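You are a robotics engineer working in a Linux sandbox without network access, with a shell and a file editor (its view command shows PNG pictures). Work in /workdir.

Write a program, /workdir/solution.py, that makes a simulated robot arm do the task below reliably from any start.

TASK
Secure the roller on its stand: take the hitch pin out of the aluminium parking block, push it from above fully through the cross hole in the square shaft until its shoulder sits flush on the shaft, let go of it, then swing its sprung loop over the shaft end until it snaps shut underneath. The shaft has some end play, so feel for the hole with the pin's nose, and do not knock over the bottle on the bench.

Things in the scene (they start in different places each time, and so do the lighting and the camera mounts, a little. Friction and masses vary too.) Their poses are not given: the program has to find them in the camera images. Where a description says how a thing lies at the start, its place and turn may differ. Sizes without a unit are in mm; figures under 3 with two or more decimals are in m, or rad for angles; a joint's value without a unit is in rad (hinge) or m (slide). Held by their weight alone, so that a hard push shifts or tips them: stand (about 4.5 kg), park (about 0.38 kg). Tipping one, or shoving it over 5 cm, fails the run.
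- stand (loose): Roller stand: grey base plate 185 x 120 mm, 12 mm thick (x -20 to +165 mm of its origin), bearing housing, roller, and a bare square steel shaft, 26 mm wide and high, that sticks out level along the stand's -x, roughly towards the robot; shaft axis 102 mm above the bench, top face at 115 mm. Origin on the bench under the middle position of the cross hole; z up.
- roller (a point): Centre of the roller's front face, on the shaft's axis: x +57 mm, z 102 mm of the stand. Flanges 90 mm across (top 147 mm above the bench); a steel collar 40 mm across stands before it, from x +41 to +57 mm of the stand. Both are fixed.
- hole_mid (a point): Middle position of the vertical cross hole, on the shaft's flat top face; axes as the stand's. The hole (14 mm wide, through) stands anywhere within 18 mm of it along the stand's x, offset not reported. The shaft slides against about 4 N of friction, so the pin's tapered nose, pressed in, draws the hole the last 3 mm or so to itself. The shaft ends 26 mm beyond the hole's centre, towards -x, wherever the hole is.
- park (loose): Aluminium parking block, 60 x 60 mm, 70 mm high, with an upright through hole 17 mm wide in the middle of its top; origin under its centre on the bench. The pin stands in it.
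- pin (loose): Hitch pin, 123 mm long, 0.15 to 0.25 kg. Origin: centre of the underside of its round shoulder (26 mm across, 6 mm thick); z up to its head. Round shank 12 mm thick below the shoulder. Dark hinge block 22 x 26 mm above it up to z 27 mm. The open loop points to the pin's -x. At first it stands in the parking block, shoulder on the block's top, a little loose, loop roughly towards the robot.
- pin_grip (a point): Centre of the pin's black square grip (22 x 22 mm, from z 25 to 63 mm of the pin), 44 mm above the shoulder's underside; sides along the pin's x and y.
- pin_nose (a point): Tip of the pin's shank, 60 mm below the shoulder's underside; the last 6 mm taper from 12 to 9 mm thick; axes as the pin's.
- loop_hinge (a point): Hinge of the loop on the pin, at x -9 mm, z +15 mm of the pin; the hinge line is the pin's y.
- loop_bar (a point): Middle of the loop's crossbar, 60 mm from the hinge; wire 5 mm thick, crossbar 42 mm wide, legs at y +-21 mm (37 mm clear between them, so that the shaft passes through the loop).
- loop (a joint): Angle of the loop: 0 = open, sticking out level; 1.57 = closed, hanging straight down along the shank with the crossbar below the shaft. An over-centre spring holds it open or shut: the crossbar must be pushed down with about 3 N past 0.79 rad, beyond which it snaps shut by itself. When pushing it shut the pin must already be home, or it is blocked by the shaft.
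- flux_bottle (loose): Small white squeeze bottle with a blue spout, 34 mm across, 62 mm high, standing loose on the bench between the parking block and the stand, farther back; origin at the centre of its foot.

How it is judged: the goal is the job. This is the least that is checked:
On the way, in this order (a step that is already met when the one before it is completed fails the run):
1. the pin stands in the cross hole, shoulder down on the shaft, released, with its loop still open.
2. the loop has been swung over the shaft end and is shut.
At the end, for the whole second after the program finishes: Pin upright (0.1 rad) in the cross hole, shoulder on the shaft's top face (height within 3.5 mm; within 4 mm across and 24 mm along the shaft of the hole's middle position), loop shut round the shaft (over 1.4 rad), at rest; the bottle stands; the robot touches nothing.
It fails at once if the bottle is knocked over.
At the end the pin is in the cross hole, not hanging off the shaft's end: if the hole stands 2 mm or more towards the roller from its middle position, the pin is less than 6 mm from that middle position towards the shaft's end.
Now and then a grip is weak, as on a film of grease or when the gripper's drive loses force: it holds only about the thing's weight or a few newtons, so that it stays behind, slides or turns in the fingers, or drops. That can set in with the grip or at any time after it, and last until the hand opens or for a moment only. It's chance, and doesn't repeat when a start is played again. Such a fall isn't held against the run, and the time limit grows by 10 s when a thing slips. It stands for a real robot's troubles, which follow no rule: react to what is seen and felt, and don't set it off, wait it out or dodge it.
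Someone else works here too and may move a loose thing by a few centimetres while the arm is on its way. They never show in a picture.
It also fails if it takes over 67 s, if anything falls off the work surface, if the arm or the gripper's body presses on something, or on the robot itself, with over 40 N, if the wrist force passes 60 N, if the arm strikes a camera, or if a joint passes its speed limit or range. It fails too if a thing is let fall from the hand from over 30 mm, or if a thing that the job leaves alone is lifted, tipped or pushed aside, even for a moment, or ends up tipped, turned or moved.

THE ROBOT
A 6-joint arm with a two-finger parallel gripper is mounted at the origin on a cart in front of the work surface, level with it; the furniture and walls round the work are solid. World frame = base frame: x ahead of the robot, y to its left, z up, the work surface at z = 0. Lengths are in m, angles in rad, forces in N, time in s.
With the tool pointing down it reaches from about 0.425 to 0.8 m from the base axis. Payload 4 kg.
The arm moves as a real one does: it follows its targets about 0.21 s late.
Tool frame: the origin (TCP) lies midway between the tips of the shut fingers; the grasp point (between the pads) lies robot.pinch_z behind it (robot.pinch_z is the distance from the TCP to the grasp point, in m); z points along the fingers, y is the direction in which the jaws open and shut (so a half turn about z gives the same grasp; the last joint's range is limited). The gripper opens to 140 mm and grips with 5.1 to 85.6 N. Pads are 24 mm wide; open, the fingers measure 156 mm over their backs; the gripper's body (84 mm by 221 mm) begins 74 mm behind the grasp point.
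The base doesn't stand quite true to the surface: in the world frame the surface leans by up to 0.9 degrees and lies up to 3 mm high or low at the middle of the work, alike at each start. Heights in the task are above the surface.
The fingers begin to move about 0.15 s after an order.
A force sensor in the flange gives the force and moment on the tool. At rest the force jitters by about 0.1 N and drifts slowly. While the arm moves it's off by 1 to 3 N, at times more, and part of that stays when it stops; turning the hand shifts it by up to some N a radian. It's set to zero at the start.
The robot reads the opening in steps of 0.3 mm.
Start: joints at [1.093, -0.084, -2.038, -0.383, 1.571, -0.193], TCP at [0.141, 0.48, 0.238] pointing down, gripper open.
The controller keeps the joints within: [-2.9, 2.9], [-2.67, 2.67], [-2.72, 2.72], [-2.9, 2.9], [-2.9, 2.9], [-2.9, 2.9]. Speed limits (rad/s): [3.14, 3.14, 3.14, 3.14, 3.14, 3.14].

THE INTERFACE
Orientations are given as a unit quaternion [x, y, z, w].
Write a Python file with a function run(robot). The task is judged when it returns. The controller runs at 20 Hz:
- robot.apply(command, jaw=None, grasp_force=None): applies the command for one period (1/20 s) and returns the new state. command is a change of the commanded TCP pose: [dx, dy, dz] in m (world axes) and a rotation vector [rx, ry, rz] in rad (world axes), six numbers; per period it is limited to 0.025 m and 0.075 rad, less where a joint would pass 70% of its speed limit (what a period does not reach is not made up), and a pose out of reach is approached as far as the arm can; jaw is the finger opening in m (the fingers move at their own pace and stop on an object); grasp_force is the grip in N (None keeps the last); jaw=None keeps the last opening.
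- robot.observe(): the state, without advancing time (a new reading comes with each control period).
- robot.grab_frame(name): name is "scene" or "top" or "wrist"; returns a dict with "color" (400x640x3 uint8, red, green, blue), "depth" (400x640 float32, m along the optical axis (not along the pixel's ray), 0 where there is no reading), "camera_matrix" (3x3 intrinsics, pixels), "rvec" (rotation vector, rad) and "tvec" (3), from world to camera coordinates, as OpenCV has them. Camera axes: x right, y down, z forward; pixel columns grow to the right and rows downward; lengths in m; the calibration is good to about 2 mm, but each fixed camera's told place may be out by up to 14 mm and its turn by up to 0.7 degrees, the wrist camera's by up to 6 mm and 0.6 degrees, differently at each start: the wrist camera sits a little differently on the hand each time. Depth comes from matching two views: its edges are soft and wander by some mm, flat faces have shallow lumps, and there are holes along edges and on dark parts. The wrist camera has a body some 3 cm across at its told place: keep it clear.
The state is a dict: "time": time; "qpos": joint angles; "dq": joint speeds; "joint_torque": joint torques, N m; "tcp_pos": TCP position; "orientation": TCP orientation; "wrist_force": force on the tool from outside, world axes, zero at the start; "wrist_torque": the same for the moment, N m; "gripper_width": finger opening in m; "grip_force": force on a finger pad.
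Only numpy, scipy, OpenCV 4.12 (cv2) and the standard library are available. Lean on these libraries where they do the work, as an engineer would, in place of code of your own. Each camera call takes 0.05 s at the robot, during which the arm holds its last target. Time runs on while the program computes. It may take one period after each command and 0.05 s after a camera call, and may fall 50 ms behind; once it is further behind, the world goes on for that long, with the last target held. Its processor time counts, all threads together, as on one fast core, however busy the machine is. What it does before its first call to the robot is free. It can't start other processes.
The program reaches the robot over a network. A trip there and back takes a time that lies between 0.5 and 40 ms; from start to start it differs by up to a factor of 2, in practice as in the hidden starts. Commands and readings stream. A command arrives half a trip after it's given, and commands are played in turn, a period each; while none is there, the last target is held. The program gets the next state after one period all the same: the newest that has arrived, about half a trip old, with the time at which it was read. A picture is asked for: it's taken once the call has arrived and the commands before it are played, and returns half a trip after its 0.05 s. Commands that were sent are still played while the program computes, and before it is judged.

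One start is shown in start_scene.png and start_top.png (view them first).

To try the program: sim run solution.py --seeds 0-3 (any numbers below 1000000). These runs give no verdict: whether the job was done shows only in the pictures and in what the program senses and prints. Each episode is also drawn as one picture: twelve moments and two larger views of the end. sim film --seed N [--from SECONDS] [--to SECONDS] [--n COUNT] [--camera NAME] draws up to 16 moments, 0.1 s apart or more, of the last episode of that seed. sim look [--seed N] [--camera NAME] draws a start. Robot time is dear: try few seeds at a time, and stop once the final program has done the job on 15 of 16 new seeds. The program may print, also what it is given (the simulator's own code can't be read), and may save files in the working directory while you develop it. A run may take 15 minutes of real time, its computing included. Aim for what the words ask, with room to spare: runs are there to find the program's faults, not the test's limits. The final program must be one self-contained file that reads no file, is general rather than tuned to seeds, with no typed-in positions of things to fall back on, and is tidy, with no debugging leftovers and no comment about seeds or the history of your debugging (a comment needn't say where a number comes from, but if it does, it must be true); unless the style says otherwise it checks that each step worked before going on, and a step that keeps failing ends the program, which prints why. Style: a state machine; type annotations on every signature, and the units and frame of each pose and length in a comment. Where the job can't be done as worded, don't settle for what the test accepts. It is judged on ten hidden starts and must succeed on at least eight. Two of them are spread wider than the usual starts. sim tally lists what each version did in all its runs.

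View /workdir/start_scene.png

View /workdir/start_top.png

```bash
cd /workdir; ls -la; sim --help; sim run --help; sim film --help; sim look --help; python3 -V; nproc
```

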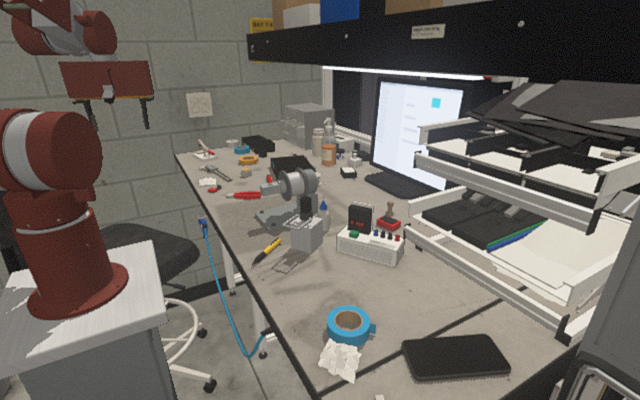

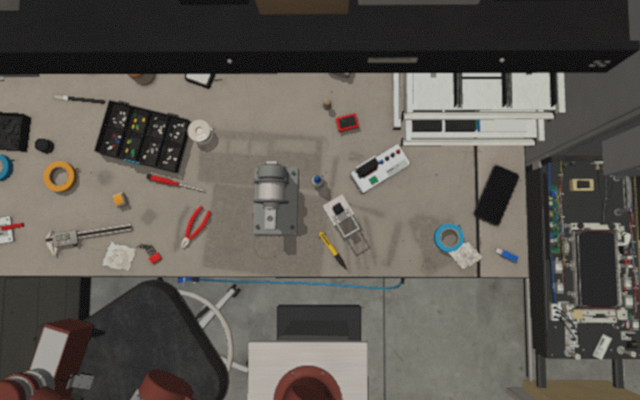

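```text
total 848
drwxr-xr-x  3 agent agent   4096 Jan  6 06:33 .
drwxr-xr-x 23 root  root    4096 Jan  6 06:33 ..
drwxr-xr-x  2 agent agent   4096 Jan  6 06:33 pics
-rw-r--r--  1 agent agent 468459 Jan  1  1970 start_scene.png
-rw-r--r--  1 agent agent 383212 Jan  1  1970 start_top.png
usage: sim [-h] {run,look,film,tally} ...

positional arguments:
  {run,look,film,tally}

options:
  -h, --help            show this help message and exit
usage: sim run [-h] [--seeds SEEDS] [--film] program

positional arguments:
  program

options:
  -h, --help     show this help message and exit
  --seeds SEEDS
  --film
usage: sim film [-h] [--seed SEED] [--from START] [--to STOP] [--n N]
                [--camera CAMERA]

options:
  -h, --help       show this help message and exit
  --seed SEED
  --from START
  --to STOP
  --n N
  --camera CAMERA
usage: sim look [-h] [--seed SEED] [--camera CAMERA]

options:
  -h, --help       show this help message and exit
  --seed SEED
  --camera CAMERA
Python 3.13.15
4
```

```bash
cd /workdir; mkdir -p dev; cat > dev/cap0.py <<'E'
import numpy as np, pickle, time
def run(robot):
    s=robot.observe(); print(s, robot.pinch_z, [a for a in dir(robot) if not a.startswith('_')])
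    d={n:robot.grab_frame(n) for n in ('scene','top','wrist')}
    for n,f in d.items(): print(n,f['camera_matrix'],f['rvec'],f['tvec'], f.keys())
    d['s']=s
    pickle.dump(d,open('/workdir/dev/c0_%d.pkl'%int(time.time()*10),'wb'))
E
sim run dev/cap0.py --seeds 0; ls dev pics; for s in 1 2 3 4 5 6; do sim look --seed $s --camera top; done; python3 -c "import matplotlib; print(matplotlib.__version__)"
```

```text
seed 0: ran (1.5 s)
  peaks (forces smoothed over 0.04 s; joint_speed as a share of its limit): {'wrist_N': 0.11, 'joint_speed': 0.0}
  printed:
    {'time': 0.0, 'qpos': array([ 1.09241917, -0.08374021, -2.04717952, -0.37862748,  1.57076523,
           -0.19255935]), 'dq': array([-0.00058311, -0.00054517, -0.0015442 , -0.00168617, -0.00360543,
           -0.000413  ]), 'joint_torque': array([ 2.27564794e-01, -2.62454463e+01,  2.57683383e+01, -6.08437653e+00,
            1.65267149e-02,  2.60103375e-03]), 'tcp_pos': array([0.13881597, 0.47548605, 0.23263291]), 'orientation': array([ 0.80058698,  0.59917559, -0.00630351,  0.00306167]), 'wrist_force': array([0., 0., 0.]), 'wrist_torque': array([-6.39989448e-05, -9.00485600e-04,  5.44713104e-04]), 'grip_force': 0.0, 'gripper_width': 0.14052900000000002} 0.0115 ['MotionError', 'apply', 'grab_frame', 'observe', 'pinch_z']
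    scene [[337.38141115   0.         317.75678072]
     [  0.         337.38141115 204.00085105]
     [  0.           0.           1.        ]] [ 1.97114462 -0.4832582   0.27456336] [-0.48635464  0.16432273  0.77161867] dict_keys(['color', 'depth', 'camera_matrix', 'rvec', 'tvec'])
    top [[522.39651234   0.         329.06195915]
     [  0.         522.39651234 204.88655071]
     [  0.           0.           1.        ]] [ 2.16432279 -2.16950392  0.13970128] [-0.05870262  0.53742064  1.35052158] dict_keys(['color', 'depth', 'camera_matrix', 'rvec', 'tvec'])
    wrist [[295.91593908   0.         319.31687146]
     [  0.         295.91593908 196.03072916]
     [  0.           0.           1.        ]] [-2.87475835  0.41458502  0.05240973] [0.02516381 0.44857184 0.53442906] dict_keys(['color', 'depth', 'camera_matrix', 'rvec', 'tvec'])
1 run
dev:
c0_17992172247.pkl
cap0.py

pics:
picture: /workdir/pics/look_1.png
picture: /workdir/pics/look_2.png
picture: /workdir/pics/look_3.png
picture: /workdir/pics/look_4.png
picture: /workdir/pics/look_5.png
picture: /workdir/pics/look_6.png
Traceback (most recent call last):
  File "<string>", line 1, in <module>
    import matplotlib; print(matplotlib.__version__)
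    ^^^^^^^^^^^^^^^^^
ModuleNotFoundError: No module named 'matplotlib'
```

```bash
cd /workdir; cat > dev/v0.py <<'E'
import pickle,glob,cv2,numpy as np
from scipy.spatial.transform import Rotation as R
d=pickle.load(open(glob.glob('dev/c0_*')[0],'rb'))
s=d['s'];Rt=R.from_quat(s['orientation']).as_matrix();print(Rt)
for n in('scene','top','wrist'):
    f=d[n];Rc=cv2.Rodrigues(f['rvec'])[0];c=-Rc.T@f['tvec'].ravel();print(n,c,Rc.T)
print(Rt.T@(c-s['tcp_pos']),Rt.T@Rc.T)
rows=[]
for n in('scene','top','wrist'):
    f=d[n];z=f['depth'];rows.append(np.hstack([f['color'][...,::-1],cv2.applyColorMap(np.uint8(np.clip(z/(1.6 if n!='wrist' else 1),0,1)*255),cv2.COLORMAP_TURBO)]))
cv2.imwrite('dev/a.png',np.vstack(rows))
ims=[cv2.imread(f'pics/look_{i}.png') for i in range(1,7)];print(ims[0].shape)
cv2.imwrite('dev/b.png',np.vstack([np.hstack([cv2.resize(i,(640,400)) for i in ims[k:k+2]]) for k in(0,2,4)]))
E
python3 dev/v0.py
```

View /workdir/dev/a.png

View /workdir/dev/b.png

```text
[[ 0.28189776  0.95942294 -0.00642406]
 [ 0.95934575 -0.28195848 -0.01245608]
 [-0.01376196 -0.00265156 -0.99990178]]
scene [ 0.16194498 -0.78105188  0.47187917] [[ 0.89251853 -0.21233526  0.3979    ]
 [-0.4505072  -0.37805038  0.80877758]
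 [-0.02130576 -0.90110579 -0.43307553]]
top [ 0.37637112 -0.04310519  1.40451494] [[-0.00308808 -0.99319664  0.11640834]
 [-0.99992401  0.00167752 -0.01221343]
 [ 0.01193506 -0.11643721 -0.99312634]]
wrist [0.13560221 0.54643312 0.41290098] [[ 0.9591901  -0.27429809 -0.06866522]
 [-0.28275656 -0.93196775 -0.2269027 ]
 [-0.0017548   0.23705837 -0.97149382]]
[ 0.06467598 -0.02356547 -0.18111344] [[-8.43620327e-04 -9.74665703e-01 -2.23665054e-01]
 [ 9.99999252e-01 -1.02024469e-03  6.74123232e-04]
 [-8.85237876e-04 -2.23664318e-01  9.74665835e-01]]
(400, 640, 3)
```

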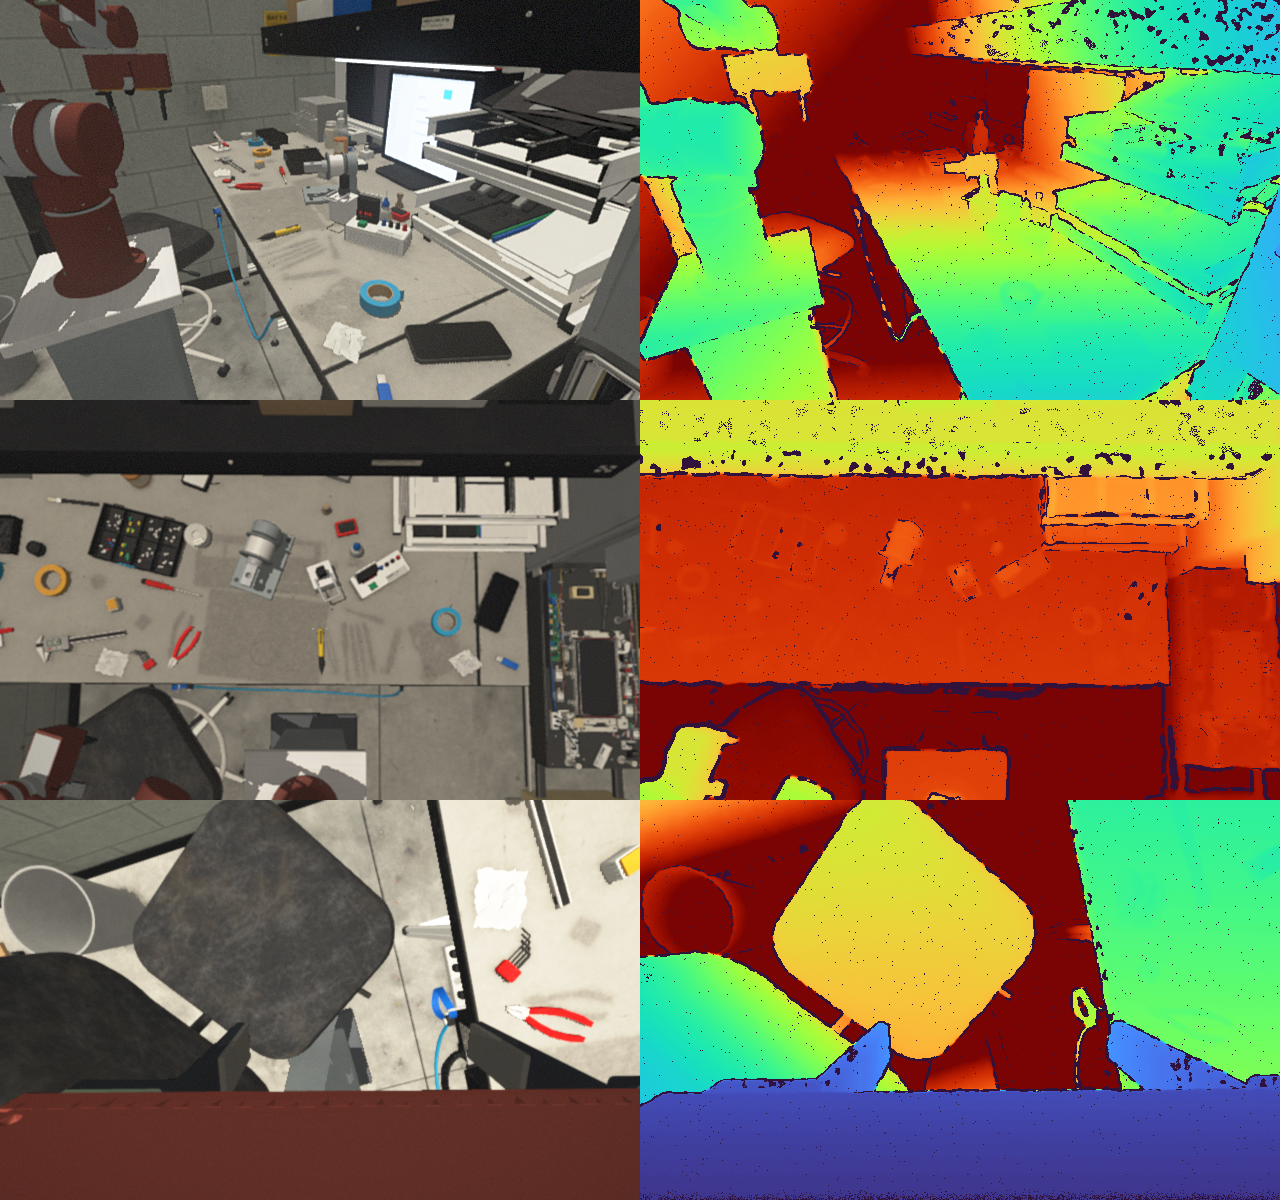

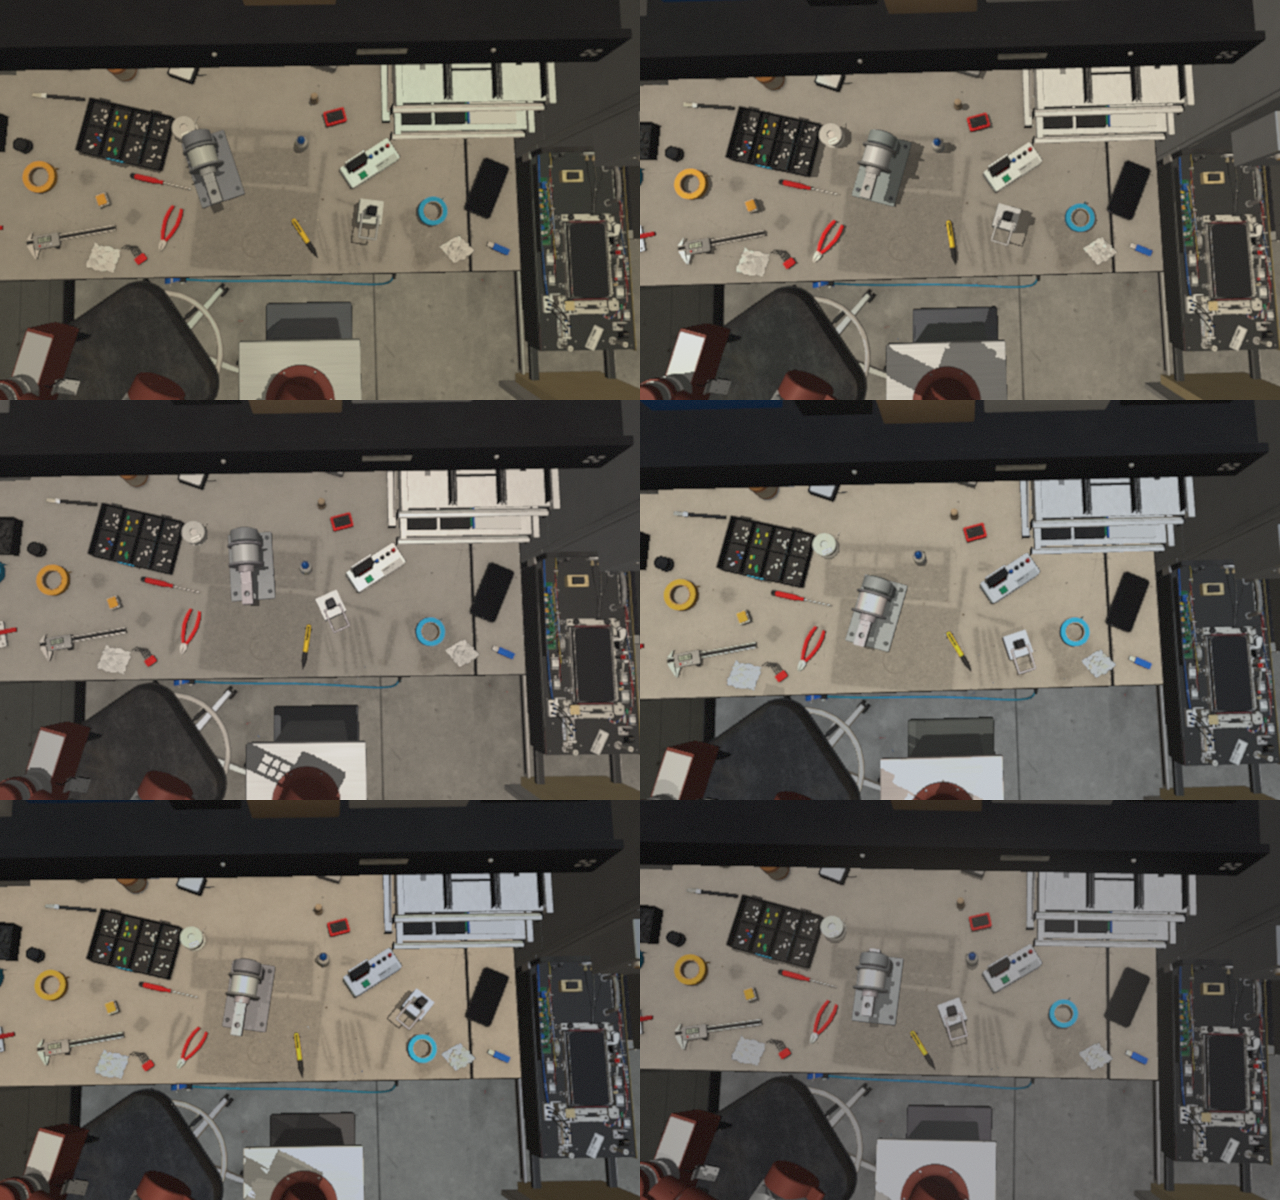

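```bash
cd /workdir; cat > dev/u.py <<'E'
import pickle,glob,cv2,numpy as np
from scipy.spatial.transform import Rotation as R
def cloud(f):
    K=f['camera_matrix'];z=f['depth'];v,u=np.indices(z.shape)
    P=np.dstack([(u-K[0,2])/K[0,0]*z,(v-K[1,2])/K[1,1]*z,z])
    Rc=cv2.Rodrigues(f['rvec'])[0]
    return (P-f['tvec'].ravel())@Rc, z>0
def cm(z,a,b): return cv2.applyColorMap(np.uint8(np.clip((z-a)/(b-a),0,1)*255),cv2.COLORMAP_TURBO)
E
cat > dev/v1.py <<'E'
from u import *
d=pickle.load(open(glob.glob('dev/c0_*')[0],'rb'))
P,m=cloud(d['top'])
for uv in [(320,60),(320,74),(320,80),(320,280),(440,140),(400,100),(400,150),(260,140),(250,180),(322,170),(370,170),(356,150),(197,135),(100,200),(500,250)]: print(uv,P[uv[1],uv[0]].round(3))
h=cm(P[...,2],-.02,.16);h[~m]=0
cv2.imwrite('dev/a.png',np.vstack([cv2.resize(x[70:290,170:490],None,fx=3,fy=3,interpolation=0) for x in(h,d['top']['color'][...,::-1])]))
P,m=cloud(d['scene'])
for uv in [(300,20),(300,52),(450,10),(450,62),(600,70),(420,80),(430,125)]: print(uv,P[uv[1],uv[0]].round(3))
E
python3 dev/v1.py
```

View /workdir/dev/a.png

```text
(320, 60) [ 0.745 -0.039  0.501]
(320, 74) [ 0.376 -0.043  1.405]
(320, 80) [ 0.886 -0.036  0.013]
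(320, 280) [ 0.34  -0.036  0.011]
(440, 140) [ 0.69  -0.338  0.126]
(400, 100) [ 0.807 -0.246  0.083]
(400, 150) [ 0.68  -0.248  0.053]
(260, 140) [0.685 0.111 0.144]
(250, 180) [0.592 0.139 0.108]
(322, 170) [ 0.611 -0.042  0.138]
(370, 170) [ 0.615 -0.161  0.12 ]
(356, 150) [ 0.676 -0.13   0.074]
(197, 135) [0.724 0.291 0.04 ]
(100, 200) [0.555 0.556 0.003]
(500, 250) [ 0.418 -0.515  0.015]
(300, 20) [0.817 0.677 0.555]
(300, 52) [0.743 0.524 0.438]
(450, 10) [ 0.737 -0.219  0.523]
(450, 62) [ 0.741 -0.234  0.429]
(600, 70) [ 0.761 -0.497  0.427]
(420, 80) [1.023 0.155 0.347]
(430, 125) [ 0.702 -0.239  0.306]
```

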